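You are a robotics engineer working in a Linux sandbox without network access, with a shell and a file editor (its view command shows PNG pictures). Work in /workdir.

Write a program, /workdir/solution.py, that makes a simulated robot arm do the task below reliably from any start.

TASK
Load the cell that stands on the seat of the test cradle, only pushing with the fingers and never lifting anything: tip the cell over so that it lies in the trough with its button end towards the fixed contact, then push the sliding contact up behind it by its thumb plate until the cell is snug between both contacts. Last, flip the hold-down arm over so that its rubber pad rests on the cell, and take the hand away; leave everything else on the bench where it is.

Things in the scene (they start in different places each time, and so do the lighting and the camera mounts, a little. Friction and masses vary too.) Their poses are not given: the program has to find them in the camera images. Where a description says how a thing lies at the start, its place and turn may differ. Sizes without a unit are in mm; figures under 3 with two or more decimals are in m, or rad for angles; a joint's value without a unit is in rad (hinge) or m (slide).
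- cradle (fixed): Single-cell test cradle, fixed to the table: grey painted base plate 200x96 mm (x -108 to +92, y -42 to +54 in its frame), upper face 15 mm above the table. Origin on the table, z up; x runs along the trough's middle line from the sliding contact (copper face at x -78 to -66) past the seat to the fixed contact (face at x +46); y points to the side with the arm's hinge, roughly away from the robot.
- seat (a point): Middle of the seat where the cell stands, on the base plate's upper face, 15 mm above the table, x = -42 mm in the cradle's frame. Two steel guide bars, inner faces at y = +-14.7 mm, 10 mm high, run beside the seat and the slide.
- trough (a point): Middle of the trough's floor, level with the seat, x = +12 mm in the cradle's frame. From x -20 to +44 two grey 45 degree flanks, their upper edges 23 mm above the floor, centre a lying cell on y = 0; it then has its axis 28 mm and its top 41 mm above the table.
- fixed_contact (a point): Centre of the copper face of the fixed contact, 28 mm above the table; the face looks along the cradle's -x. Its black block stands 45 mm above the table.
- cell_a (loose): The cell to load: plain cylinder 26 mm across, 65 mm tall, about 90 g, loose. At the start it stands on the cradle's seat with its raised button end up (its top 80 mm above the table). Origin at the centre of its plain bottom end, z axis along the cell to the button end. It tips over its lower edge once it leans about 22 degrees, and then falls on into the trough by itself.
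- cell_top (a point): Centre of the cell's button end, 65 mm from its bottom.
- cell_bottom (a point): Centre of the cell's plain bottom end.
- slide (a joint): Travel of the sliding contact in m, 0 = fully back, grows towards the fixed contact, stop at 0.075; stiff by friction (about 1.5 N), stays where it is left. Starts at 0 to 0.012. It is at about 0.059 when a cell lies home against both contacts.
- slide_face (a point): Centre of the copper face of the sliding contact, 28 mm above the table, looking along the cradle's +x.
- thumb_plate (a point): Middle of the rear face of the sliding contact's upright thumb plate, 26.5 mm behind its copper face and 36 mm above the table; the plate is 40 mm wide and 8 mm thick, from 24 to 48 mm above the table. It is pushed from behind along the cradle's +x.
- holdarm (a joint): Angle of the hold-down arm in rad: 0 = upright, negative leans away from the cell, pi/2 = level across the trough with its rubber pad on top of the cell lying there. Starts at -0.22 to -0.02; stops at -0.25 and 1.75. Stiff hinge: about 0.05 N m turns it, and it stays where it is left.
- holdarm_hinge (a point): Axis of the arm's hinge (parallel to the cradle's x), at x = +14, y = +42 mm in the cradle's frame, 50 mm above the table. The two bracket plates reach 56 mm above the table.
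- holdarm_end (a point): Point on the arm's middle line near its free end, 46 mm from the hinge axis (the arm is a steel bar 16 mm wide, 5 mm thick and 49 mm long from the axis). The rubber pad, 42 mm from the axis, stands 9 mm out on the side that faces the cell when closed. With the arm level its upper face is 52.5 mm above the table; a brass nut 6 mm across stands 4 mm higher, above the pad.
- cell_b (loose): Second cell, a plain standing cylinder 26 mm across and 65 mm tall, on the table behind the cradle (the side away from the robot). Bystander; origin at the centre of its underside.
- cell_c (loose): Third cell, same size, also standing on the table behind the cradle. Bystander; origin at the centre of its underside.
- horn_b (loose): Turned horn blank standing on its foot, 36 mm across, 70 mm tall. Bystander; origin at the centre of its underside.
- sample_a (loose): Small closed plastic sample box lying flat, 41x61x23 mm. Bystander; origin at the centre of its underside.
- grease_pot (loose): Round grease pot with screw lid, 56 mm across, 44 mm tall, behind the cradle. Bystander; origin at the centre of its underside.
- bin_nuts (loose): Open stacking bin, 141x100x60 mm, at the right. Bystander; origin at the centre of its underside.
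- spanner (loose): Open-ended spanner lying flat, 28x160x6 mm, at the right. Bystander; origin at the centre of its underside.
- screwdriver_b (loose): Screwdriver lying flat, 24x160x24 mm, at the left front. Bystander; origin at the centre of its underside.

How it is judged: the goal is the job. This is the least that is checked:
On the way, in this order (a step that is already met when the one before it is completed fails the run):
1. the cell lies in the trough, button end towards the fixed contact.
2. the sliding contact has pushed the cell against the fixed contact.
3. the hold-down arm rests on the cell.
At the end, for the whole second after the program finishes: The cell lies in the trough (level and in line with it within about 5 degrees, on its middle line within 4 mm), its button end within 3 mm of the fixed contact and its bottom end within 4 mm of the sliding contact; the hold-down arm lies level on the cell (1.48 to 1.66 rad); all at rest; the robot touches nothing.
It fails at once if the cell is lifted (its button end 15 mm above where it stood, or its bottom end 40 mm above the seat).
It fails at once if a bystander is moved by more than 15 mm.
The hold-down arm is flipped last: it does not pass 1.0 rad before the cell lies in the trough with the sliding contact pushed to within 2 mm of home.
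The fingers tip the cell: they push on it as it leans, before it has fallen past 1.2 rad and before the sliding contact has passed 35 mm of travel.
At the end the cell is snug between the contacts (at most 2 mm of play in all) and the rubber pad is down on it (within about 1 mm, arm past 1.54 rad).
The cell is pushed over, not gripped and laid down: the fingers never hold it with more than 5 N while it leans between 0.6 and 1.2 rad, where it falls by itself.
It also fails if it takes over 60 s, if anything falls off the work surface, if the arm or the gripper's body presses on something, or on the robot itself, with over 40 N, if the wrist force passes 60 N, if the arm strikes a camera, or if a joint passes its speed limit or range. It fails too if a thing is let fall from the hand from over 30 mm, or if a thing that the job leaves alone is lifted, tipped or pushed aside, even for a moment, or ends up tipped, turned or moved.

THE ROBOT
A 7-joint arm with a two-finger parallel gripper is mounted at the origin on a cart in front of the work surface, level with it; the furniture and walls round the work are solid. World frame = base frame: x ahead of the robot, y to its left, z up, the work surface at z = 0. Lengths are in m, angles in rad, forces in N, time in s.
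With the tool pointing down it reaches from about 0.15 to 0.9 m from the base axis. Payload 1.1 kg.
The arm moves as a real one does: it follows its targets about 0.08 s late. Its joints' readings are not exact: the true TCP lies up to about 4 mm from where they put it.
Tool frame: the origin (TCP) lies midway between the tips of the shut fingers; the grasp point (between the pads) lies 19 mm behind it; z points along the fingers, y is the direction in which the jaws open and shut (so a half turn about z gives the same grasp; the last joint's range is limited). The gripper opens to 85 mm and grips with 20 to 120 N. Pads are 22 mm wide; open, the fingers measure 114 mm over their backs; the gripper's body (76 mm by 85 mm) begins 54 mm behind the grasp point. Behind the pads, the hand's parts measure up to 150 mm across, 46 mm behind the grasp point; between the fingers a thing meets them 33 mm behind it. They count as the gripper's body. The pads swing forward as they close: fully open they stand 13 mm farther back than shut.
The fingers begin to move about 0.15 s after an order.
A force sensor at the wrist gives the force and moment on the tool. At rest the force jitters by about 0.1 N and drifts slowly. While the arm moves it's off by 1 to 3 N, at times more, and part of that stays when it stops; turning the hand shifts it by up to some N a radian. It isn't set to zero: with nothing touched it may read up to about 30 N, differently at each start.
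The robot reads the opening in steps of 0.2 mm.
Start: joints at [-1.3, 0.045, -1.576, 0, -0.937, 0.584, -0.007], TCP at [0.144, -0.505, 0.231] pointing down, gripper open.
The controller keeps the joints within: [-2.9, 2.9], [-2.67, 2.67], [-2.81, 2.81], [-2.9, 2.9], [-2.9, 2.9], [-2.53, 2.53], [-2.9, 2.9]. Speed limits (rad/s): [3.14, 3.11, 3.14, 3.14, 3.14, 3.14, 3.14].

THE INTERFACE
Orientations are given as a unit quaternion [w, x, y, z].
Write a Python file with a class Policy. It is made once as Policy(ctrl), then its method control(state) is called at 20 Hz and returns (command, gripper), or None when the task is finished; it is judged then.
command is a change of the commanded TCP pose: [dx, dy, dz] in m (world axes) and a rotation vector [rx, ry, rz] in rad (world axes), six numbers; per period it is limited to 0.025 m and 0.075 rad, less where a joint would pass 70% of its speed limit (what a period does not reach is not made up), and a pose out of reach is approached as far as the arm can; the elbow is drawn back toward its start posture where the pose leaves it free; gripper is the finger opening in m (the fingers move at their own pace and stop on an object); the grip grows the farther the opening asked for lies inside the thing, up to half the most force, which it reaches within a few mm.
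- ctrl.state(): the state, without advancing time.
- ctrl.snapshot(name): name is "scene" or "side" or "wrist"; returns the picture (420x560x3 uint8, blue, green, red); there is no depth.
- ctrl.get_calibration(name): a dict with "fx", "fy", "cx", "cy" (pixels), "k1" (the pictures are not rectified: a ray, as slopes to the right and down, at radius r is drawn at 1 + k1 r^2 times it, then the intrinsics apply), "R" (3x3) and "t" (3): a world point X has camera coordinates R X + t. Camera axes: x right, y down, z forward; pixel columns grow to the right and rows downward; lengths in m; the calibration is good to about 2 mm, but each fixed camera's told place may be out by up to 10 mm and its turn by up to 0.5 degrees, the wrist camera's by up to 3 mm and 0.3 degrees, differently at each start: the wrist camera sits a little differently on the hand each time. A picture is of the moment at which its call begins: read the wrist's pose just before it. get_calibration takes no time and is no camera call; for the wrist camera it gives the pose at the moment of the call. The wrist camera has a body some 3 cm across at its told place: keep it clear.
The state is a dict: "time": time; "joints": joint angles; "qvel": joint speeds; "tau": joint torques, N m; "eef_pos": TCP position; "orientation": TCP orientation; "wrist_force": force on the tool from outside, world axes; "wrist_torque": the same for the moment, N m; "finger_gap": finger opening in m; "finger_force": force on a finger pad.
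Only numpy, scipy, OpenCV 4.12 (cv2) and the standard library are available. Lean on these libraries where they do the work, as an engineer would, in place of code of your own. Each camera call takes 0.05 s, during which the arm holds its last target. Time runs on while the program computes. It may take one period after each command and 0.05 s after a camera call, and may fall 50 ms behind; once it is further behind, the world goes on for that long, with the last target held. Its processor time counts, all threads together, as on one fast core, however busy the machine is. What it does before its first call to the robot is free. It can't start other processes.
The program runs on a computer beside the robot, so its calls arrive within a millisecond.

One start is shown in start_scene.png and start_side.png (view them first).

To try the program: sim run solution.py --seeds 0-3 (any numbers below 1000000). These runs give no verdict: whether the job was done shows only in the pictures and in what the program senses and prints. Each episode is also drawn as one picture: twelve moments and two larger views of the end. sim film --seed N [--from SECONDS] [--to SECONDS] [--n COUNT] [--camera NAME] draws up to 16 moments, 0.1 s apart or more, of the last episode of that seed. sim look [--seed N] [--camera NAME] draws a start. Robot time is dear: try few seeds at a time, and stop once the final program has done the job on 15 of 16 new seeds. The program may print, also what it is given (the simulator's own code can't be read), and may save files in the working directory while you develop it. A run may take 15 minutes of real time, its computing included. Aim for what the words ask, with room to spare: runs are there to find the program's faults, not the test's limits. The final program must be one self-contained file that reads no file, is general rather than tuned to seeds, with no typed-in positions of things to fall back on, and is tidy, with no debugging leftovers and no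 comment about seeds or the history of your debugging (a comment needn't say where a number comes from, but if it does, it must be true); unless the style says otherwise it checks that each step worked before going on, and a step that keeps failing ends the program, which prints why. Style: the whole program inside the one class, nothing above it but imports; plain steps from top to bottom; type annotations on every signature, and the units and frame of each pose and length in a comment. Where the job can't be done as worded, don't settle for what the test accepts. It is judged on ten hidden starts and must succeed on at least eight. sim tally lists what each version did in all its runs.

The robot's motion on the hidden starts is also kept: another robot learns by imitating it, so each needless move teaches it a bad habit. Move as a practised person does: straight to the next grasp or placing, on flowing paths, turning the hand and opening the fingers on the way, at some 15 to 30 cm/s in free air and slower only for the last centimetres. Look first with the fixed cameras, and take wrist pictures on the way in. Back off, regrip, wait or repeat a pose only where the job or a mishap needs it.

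View /workdir/start_scene.png

View /workdir/start_side.png

```bash
cd /workdir; ls -la; sim --help; nproc; python3 -c "import matplotlib; print(matplotlib.__version__)"
```

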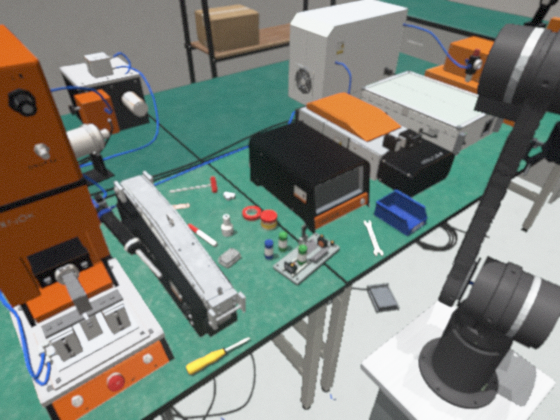

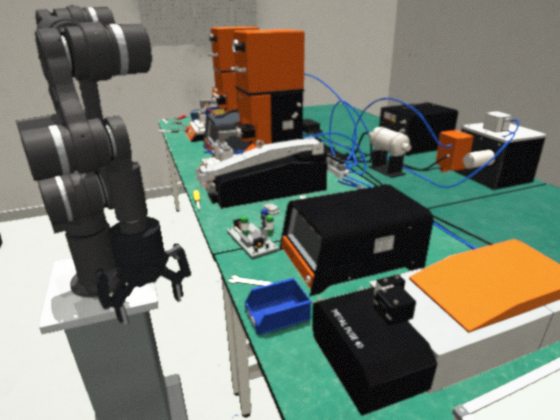

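```text
total 784
drwxr-xr-x  3 agent agent   4096 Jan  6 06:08 .
drwxr-xr-x 23 root  root    4096 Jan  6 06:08 ..
drwxr-xr-x  2 agent agent   4096 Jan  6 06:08 pics
-rw-r--r--  1 agent agent 410389 Jan  1  1970 start_scene.png
-rw-r--r--  1 agent agent 373413 Jan  1  1970 start_side.png
usage: sim [-h] {run,look,film,tally} ...

positional arguments:
  {run,look,film,tally}

options:
  -h, --help            show this help message and exit
4
Traceback (most recent call last):
  File "<string>", line 1, in <module>
    import matplotlib; print(matplotlib.__version__)
    ^^^^^^^^^^^^^^^^^
ModuleNotFoundError: No module named 'matplotlib'
```

```bash
cd /workdir; for c in run look film tally; do sim $c --help; done; ls pics; python3 -V; python3 -c "import scipy,numpy;print(scipy.__version__,numpy.__version__)"
python3 -c "
import cv2
a=cv2.imread('start_scene.png')[200:300,240:360];b=cv2.imread('start_side.png')[180:280,200:320]
cv2.imwrite('/tmp/z.png',cv2.resize(cv2.hconcat([a,b]),None,fx=7,fy=7,interpolation=cv2.INTER_CUBIC))"
```

View /tmp/z.png

```text
usage: sim run [-h] [--seeds SEEDS] [--film] program

positional arguments:
  program

options:
  -h, --help     show this help message and exit
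  --seeds SEEDS
  --film
usage: sim look [-h] [--seed SEED] [--camera CAMERA]

options:
  -h, --help       show this help message and exit
  --seed SEED
  --camera CAMERA
usage: sim film [-h] [--seed SEED] [--from START] [--to STOP] [--n N]
                [--camera CAMERA]

options:
  -h, --help       show this help message and exit
  --seed SEED
  --from START
  --to STOP
  --n N
  --camera CAMERA
usage: sim tally [-h] [program]

positional arguments:
  program

options:
  -h, --help  show this help message and exit
Python 3.13.15
1.16.1 2.3.5
```

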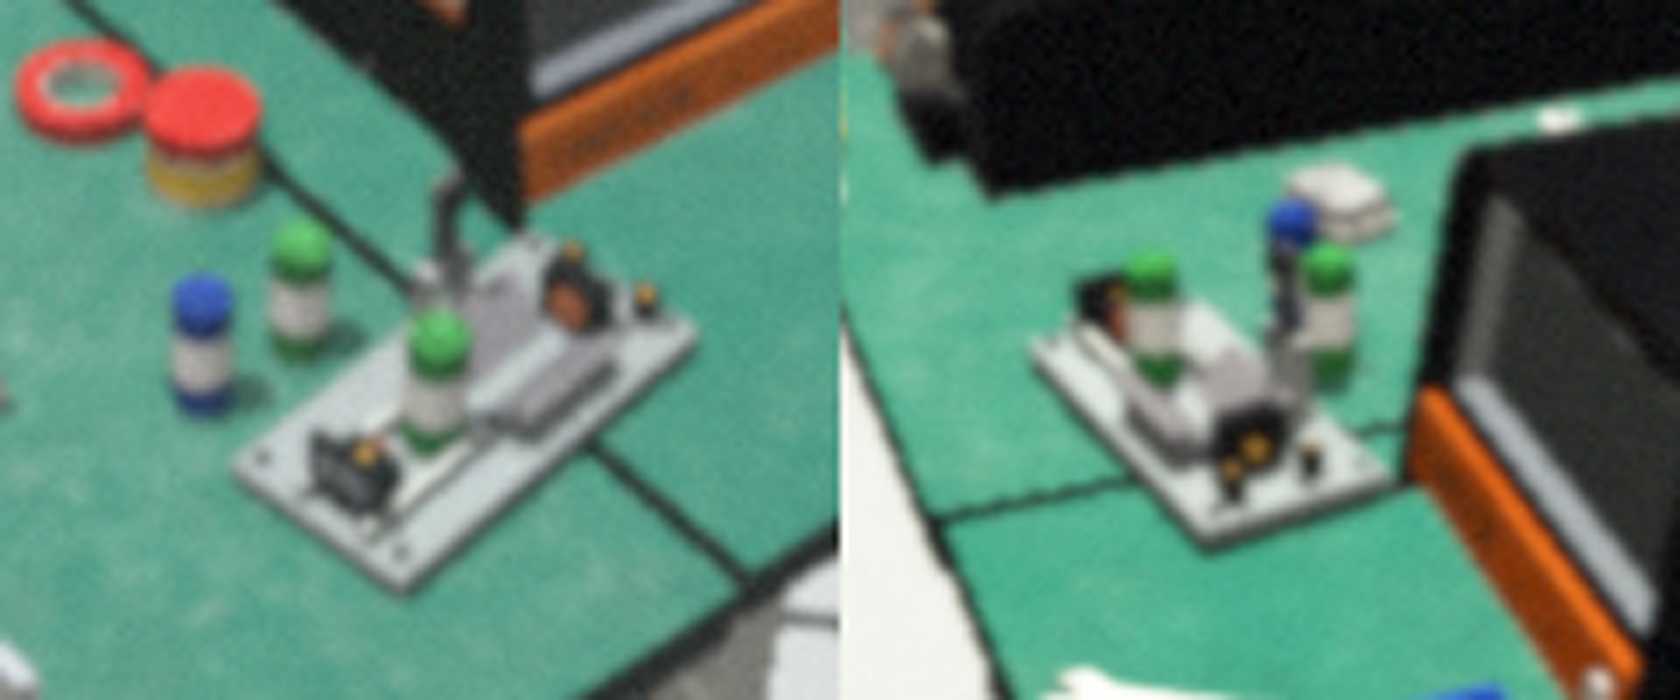

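```bash
cd /workdir; mkdir -p dev data; for s in 0 1 2 3 4 5; do sim look --seed $s; done; sim look --seed 0 --camera wrist; ls pics
cat > dev/probe0.py <<'E'
import numpy as np, cv2, pickle, time
class Policy:
    def __init__(s, ctrl):
        d={'state':ctrl.state()}
        for n in ('scene','side','wrist'):
            d[n]=(ctrl.get_calibration(n),ctrl.snapshot(n))
            print(n,d[n][0])
        print(d['state'])
        pickle.dump(d,open('/workdir/data/p0_%d.pkl'%(time.time()*1000),'wb'))
    def control(s,st): return None
E
sim run dev/probe0.py --seeds 0; ls data
```

```text
picture: /workdir/pics/look_1.png
picture: /workdir/pics/look_2.png
picture: /workdir/pics/look_3.png
picture: /workdir/pics/look_4.png
picture: /workdir/pics/look_5.png
picture: /workdir/pics/look_6.png
picture: /workdir/pics/look_7.png
look_1.png
look_2.png
look_3.png
look_4.png
look_5.png
look_6.png
look_7.png
seed 0: ran (1.45 s)
  peaks (forces smoothed over 0.04 s; joint_speed as a share of its limit): {'wrist_N': 0.06, 'joint_speed': 0.0}
  printed:
    scene {'fx': 396.57573799398256, 'fy': 396.57573799398256, 'cx': 282.30399423536517, 'cy': 215.92930974649548, 'k1': 0.035157659474746444, 'R': array([[-0.64919838, -0.76028399, -0.02257685],
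           [-0.47382385,  0.42745604, -0.76991707],
           [ 0.59500623, -0.48913147, -0.63774446]]), 't': array([0.3962977 , 0.31860357, 0.90186304])}
    side {'fx': 393.26157921849045, 'fy': 393.26157921849045, 'cx': 277.8403005661388, 'cy': 210.645244487533, 'k1': -0.06310945487478922, 'R': array([[ 0.92352452, -0.38275845, -0.02446299],
           [-0.18665767, -0.39281866, -0.90047344],
           [ 0.3350543 ,  0.8361755 , -0.43422246]]), 't': array([-0.52629248,  0.20040154,  1.1172914 ])}
    wrist {'fx': 339.6846449647822, 'fy': 339.6846449647822, 'cx': 280.00049148301076, 'cy': 212.73652360148037, 'k1': -0.05369163598891364, 'R': array([[-9.61218764e-01, -2.75785557e-01, -9.02483649e-04],
           [-2.63385928e-01,  9.17021202e-01,  2.99499530e-01],
           [-8.17700480e-02,  2.88122270e-01, -9.54096021e-01]]), 't': array([0.01509014, 0.46154761, 0.53488683])}
    {'time': 0.0, 'joints': array([-1.29950125e+00,  4.52026759e-02, -1.57651792e+00,  7.56414396e-05,
           -9.36932823e-01,  5.84397541e-01, -7.49770148e-03]), 'qvel': array([-3.22814714e-03, -1.33948258e-03, -2.37655350e-03,  9.81289218e-07,
            7.98829545e-04,  4.84448345e-03,  4.49036379e-04]), 'tau': array([-4.10137608e-03, -2.29199029e+01,  2.68524330e+01, -6.75247380e-01,
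            1.54527828e+00, -4.51122021e-03,  3.86434932e-03]), 'eef_pos': array([ 0.14437764, -0.50431437,  0.2305948 ]), 'orientation': array([-4.73291794e-04,  7.98495745e-01, -6.02000010e-01, -5.55953385e-04]), 'wrist_force': array([  3.63861964,   6.86598605, -11.49239669]), 'wrist_torque': array([ 0.23242244, -0.01352498,  0.06324646]), 'finger_force': 0.0, 'finger_gap': 0.08542799999999999}
1 run
p0_1799215803737.pkl
```

```bash
cd /workdir; python3 -c "
import cv2
I=[cv2.imread('pics/look_%d.png'%i) for i in range(1,8)]
print([i.shape for i in I])
cv2.imwrite('/tmp/z.png',cv2.vconcat([cv2.hconcat(I[:3]),cv2.hconcat(I[3:6])]))"
```

View /tmp/z.png

View /workdir/pics/look_7.png

```text
[(420, 560, 3), (420, 560, 3), (420, 560, 3), (420, 560, 3), (420, 560, 3), (420, 560, 3), (420, 560, 3)]
```

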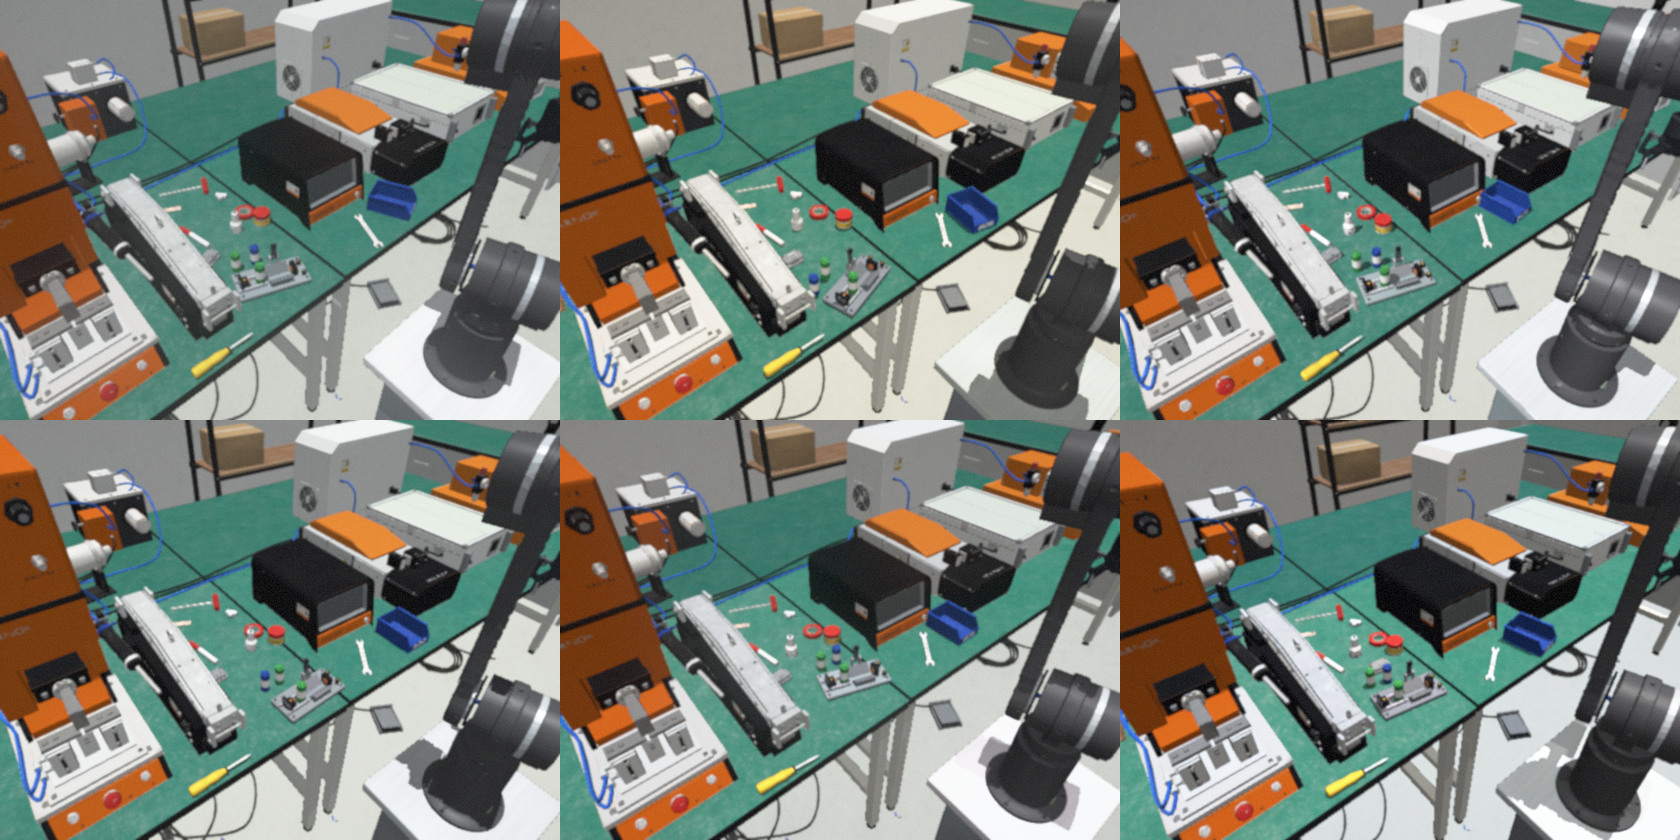

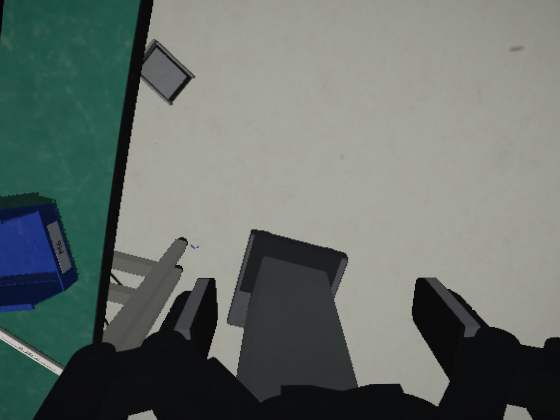

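```bash
cd /workdir; cat > dev/u.py <<'E'
import numpy as np, cv2, pickle, glob
from scipy.spatial.transform import Rotation as Rot
np.set_printoptions(precision=4,suppress=True,linewidth=150)
def Rq(q): return Rot.from_quat(np.r_[q[1:],q[0]]).as_matrix()
def proj(c,X):
    P=np.atleast_2d(X)@c['R'].T+c['t']; s=P[:,:2]/P[:,2:]
    s=s*(1+c['k1']*(s**2).sum(1,keepdims=True))
    return s*[c['fx'],c['fy']]+[c['cx'],c['cy']]
def ray(c,uv):
    d=(np.array(uv,float)-[c['cx'],c['cy']])/[c['fx'],c['fy']]; s=d.copy()
    for _ in range(10): s=d/(1+c['k1']*(s@s))
    return -c['R'].T@c['t'], c['R'].T@np.r_[s,1]
def onz(c,uv,z):
    o,d=ray(c,uv); return o+d*(z-o[2])/d[2]
def tri(*a):
    A=np.zeros((3,3));b=np.zeros(3)
    for c,uv in a:
        o,d=ray(c,uv);d/=np.linalg.norm(d);M=np.eye(3)-np.outer(d,d);A+=M;b+=M@o
    return np.linalg.solve(A,b)
def ortho(c,im,z,x0,x1,y0,y1,r):
    xs=np.arange(x1,x0,-r);ys=np.arange(y1,y0,-r)
    X,Y=np.meshgrid(xs,ys,indexing='ij');uv=proj(c,np.c_[X.ravel(),Y.ravel(),np.full(X.size,z)]).reshape(*X.shape,2).astype('f4')
    return cv2.remap(im,uv,None,cv2.INTER_CUBIC)
E
cd dev; python3 -c "
from u import *
d=pickle.load(open(glob.glob('../data/p0*')[0],'rb'));s=d['state'];R=Rq(s['orientation']);print(R)
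c=d['wrist'][0];print('cam in tool',R.T@(-c['R'].T@c['t']-s['eef_pos']));print(R.T@c['R'].T)
for n in('scene','side'):print(-d[n][0]['R'].T@d[n][0]['t'])
cv2.imwrite('/tmp/z.png',cv2.hconcat([ortho(*d[n],0.015,0.25,0.85,-0.35,0.45,0.001) for n in('scene','side')]))
cv2.imwrite('/tmp/y.png',cv2.resize(cv2.hconcat([d['scene'][1][150:360,80:360],d['side'][1][100:310,130:410]]),None,fx=3,fy=3,interpolation=cv2.INTER_CUBIC))
"
```

View /tmp/z.png

View /tmp/y.png

```text
[[ 0.2752 -0.9614 -0.0003]
 [-0.9614 -0.2752  0.0014]
 [-0.0015 -0.0001 -1.    ]]
cam in tool [ 0.0758 -0.0151 -0.1416]
[[ 0.0006 -0.9545 -0.2981]
 [ 1.      0.0008 -0.0006]
 [ 0.0008 -0.2981  0.9545]]
[-0.1284  0.6062  0.8294]
[ 0.1491 -1.057   0.6527]
```

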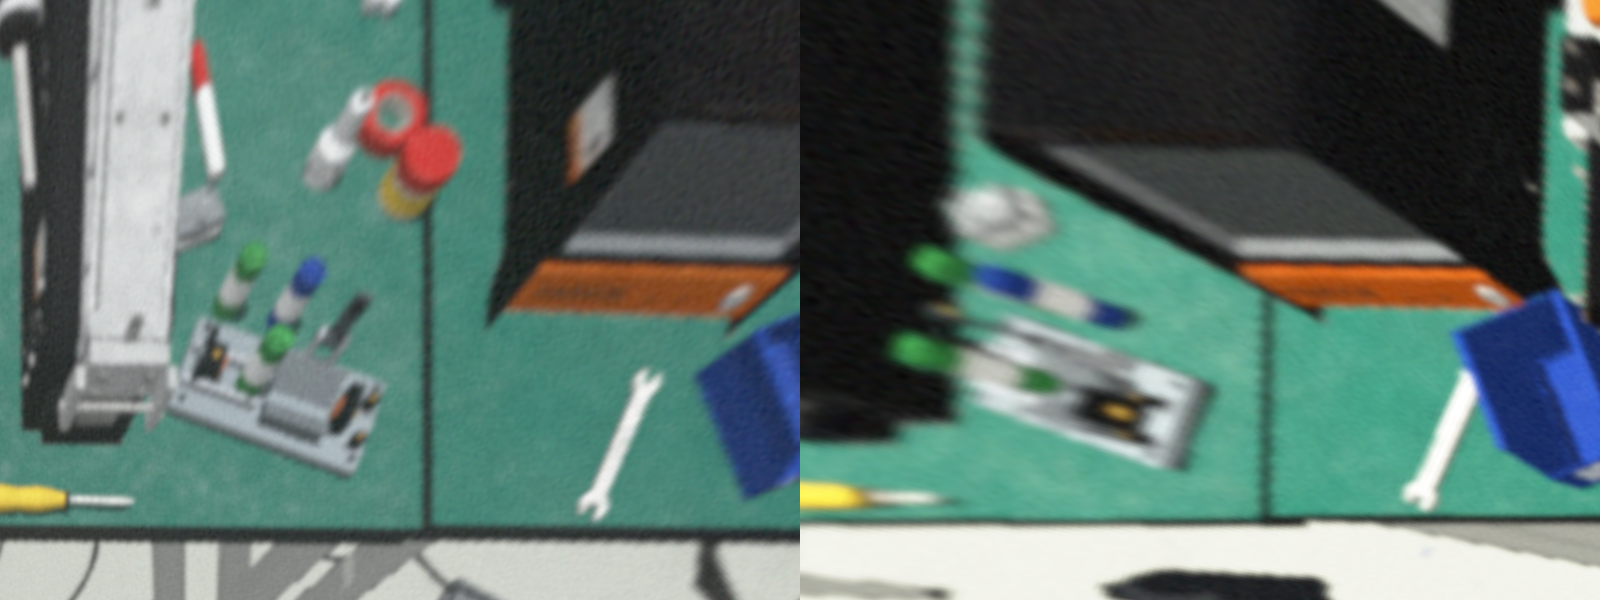

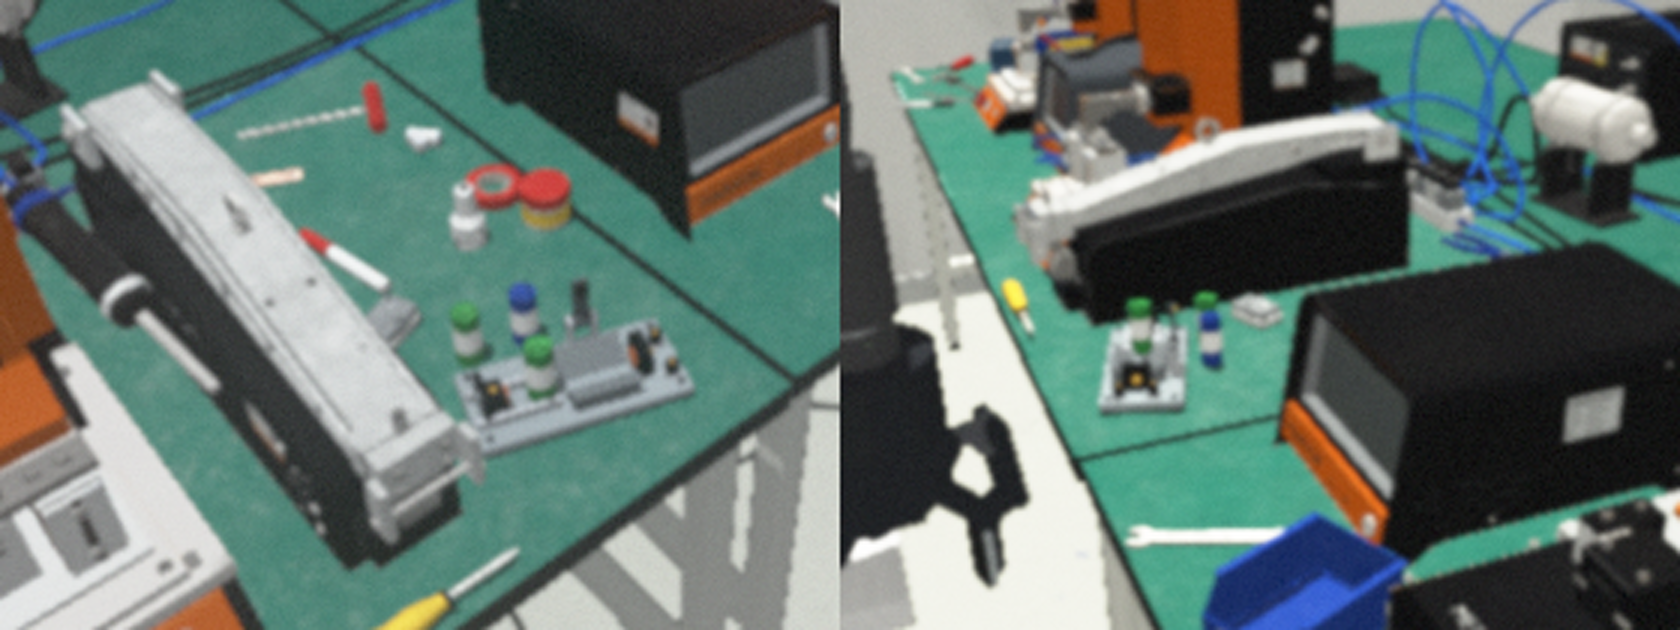

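```bash
cd /workdir; cat > dev/probe1.py <<'E'
import numpy as np, cv2, pickle, time
from scipy.spatial.transform import Rotation as Rot
def proj(c,X):
    P=np.atleast_2d(X)@c['R'].T+c['t']; s=P[:,:2]/P[:,2:]
    s=s*(1+c['k1']*(s**2).sum(1,keepdims=True))
    return s*[c['fx'],c['fy']]+[c['cx'],c['cy']]
def coarse(c,im):
    r=0.004
    xs=np.arange(0.15,0.9,r);ys=np.arange(-0.6,0.6,r)
    X,Y=np.meshgrid(xs,ys);uv=proj(c,np.c_[X.ravel(),Y.ravel(),np.full(X.size,.015)]).reshape(*X.shape,2).astype('f4')
    o=cv2.remap(im,uv,None,cv2.INTER_LINEAR).astype('f4')
    g=(o[...,1]-o[...,2])/(o[...,1]+o[...,2]+20)
    mat=np.clip((g-.08)/.1,0,1); grey=np.clip((.18-abs(g))/.1,0,1)*np.clip((o.min(2)-50)/40,0,1)
    k=np.arange(-33,34)*r;KX,KY=np.meshgrid(k,k);best=[]
    for a in np.radians(np.arange(-180,0,4)):
        u=KX*np.cos(a)+KY*np.sin(a);v=-KX*np.sin(a)+KY*np.cos(a)
        d=np.maximum(abs(u)-.1,abs(v)-.048)
        i=((d<0)&(d>-.016)).astype('f4');e=((d>0.002)&(d<.018)).astype('f4')
        s=cv2.filter2D(grey,-1,i/i.sum(),borderType=0)*cv2.filter2D(mat,-1,e/e.sum(),borderType=0)
        _,m,_,l=cv2.minMaxLoc(s);best.append((m,xs[l[0]],ys[l[1]],a))
    return max(best)
class Policy:
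    def __init__(s, ctrl):
        s.c=ctrl;s.d={'state':ctrl.state(),'w':[],'log':[]}
        for n in ('scene','side'):
            s.d[n]=(ctrl.get_calibration(n),ctrl.snapshot(n))
        t=time.process_time();s.b=coarse(*s.d['scene']);print(s.b,time.process_time()-t,ctrl.state()['time']);s.d['coarse']=s.b
        s.g=s.run()
    def shot(s):
        s.d['w'].append((s.c.state(),s.c.get_calibration('wrist'),s.c.snapshot('wrist')))
    def move(s,p,R,T):
        p0,R0=s.p,s.R;n=int(T*20);rv=(R*R0.inv()).as_rotvec();l=0
        for i in range(1,n+1):
            u=i/n;u=u*u*(3-2*u);yield np.r_[(p-p0)*(u-l),rv*(u-l)],0.;l=u
        s.p,s.R=p,R
        for i in range(6): yield np.zeros(6),0.
        st=s.c.state();print(st['eef_pos']-p,st['joints'].round(2))
    def run(s):
        st=s.c.state();s.p=st['eef_pos'];q=st['orientation'];s.R=Rot.from_quat(np.r_[q[1:],q[0]])
        _,x,y,a=s.b;R=Rot.from_euler('z',a)*Rot.from_euler('x',np.pi);e=np.array([np.cos(a),np.sin(a),0])
        yield from s.move(np.array([x,y,.21])-.0*e,R,3.5);s.shot()
        yield from s.move(np.array([x,y,.14])-.03*e,R,1);s.shot()
        yield from s.move(np.array([x,y,.11])-.06*e,R,1);s.shot()
        for n in ('scene','side'):
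            s.d[n+'2']=(s.c.get_calibration(n),s.c.snapshot(n))
        pickle.dump(s.d,open('/workdir/data/p1_%.3f_%.3f.pkl'%(x,y),'wb'))
    def control(s,st):
        s.d['log'].append(st);return next(s.g,None)
E
cd dev; python3 -c "
from u import *;import probe1
d=pickle.load(open(glob.glob('../data/p0*')[0],'rb'))
print(probe1.coarse(*d['scene']),probe1.coarse(*d['side']))
S=d['scene'][0];D=d['side'][0]
f=lambda u,v:(80+u/3,150+v/3);g=lambda u,v:(130+(u-840)/3,100+v/3)
print(onz(D,g(1092,322),0),onz(D,g(1408,266),0))
print(tri((S,f(470,425)),(D,g(1060,222))),tri((S,f(478,478)),(D,g(1062,272))),tri((S,f(155,72)),(D,g(1392,125))))
"
```

```text
(0.7107856869697571, np.float64(0.4540000000000003), np.float64(0.1760000000000007), np.float64(-1.9547687622336491)) (0.8101670742034912, np.float64(0.4540000000000003), np.float64(0.1520000000000007), np.float64(-1.8849555921538759))
[0.4371 0.3356 0.    ] [0.8974 0.3243 0.    ]
[0.3971 0.3221 0.1413] [0.3945 0.3223 0.0768] [0.8716 0.3287 0.2113]
```

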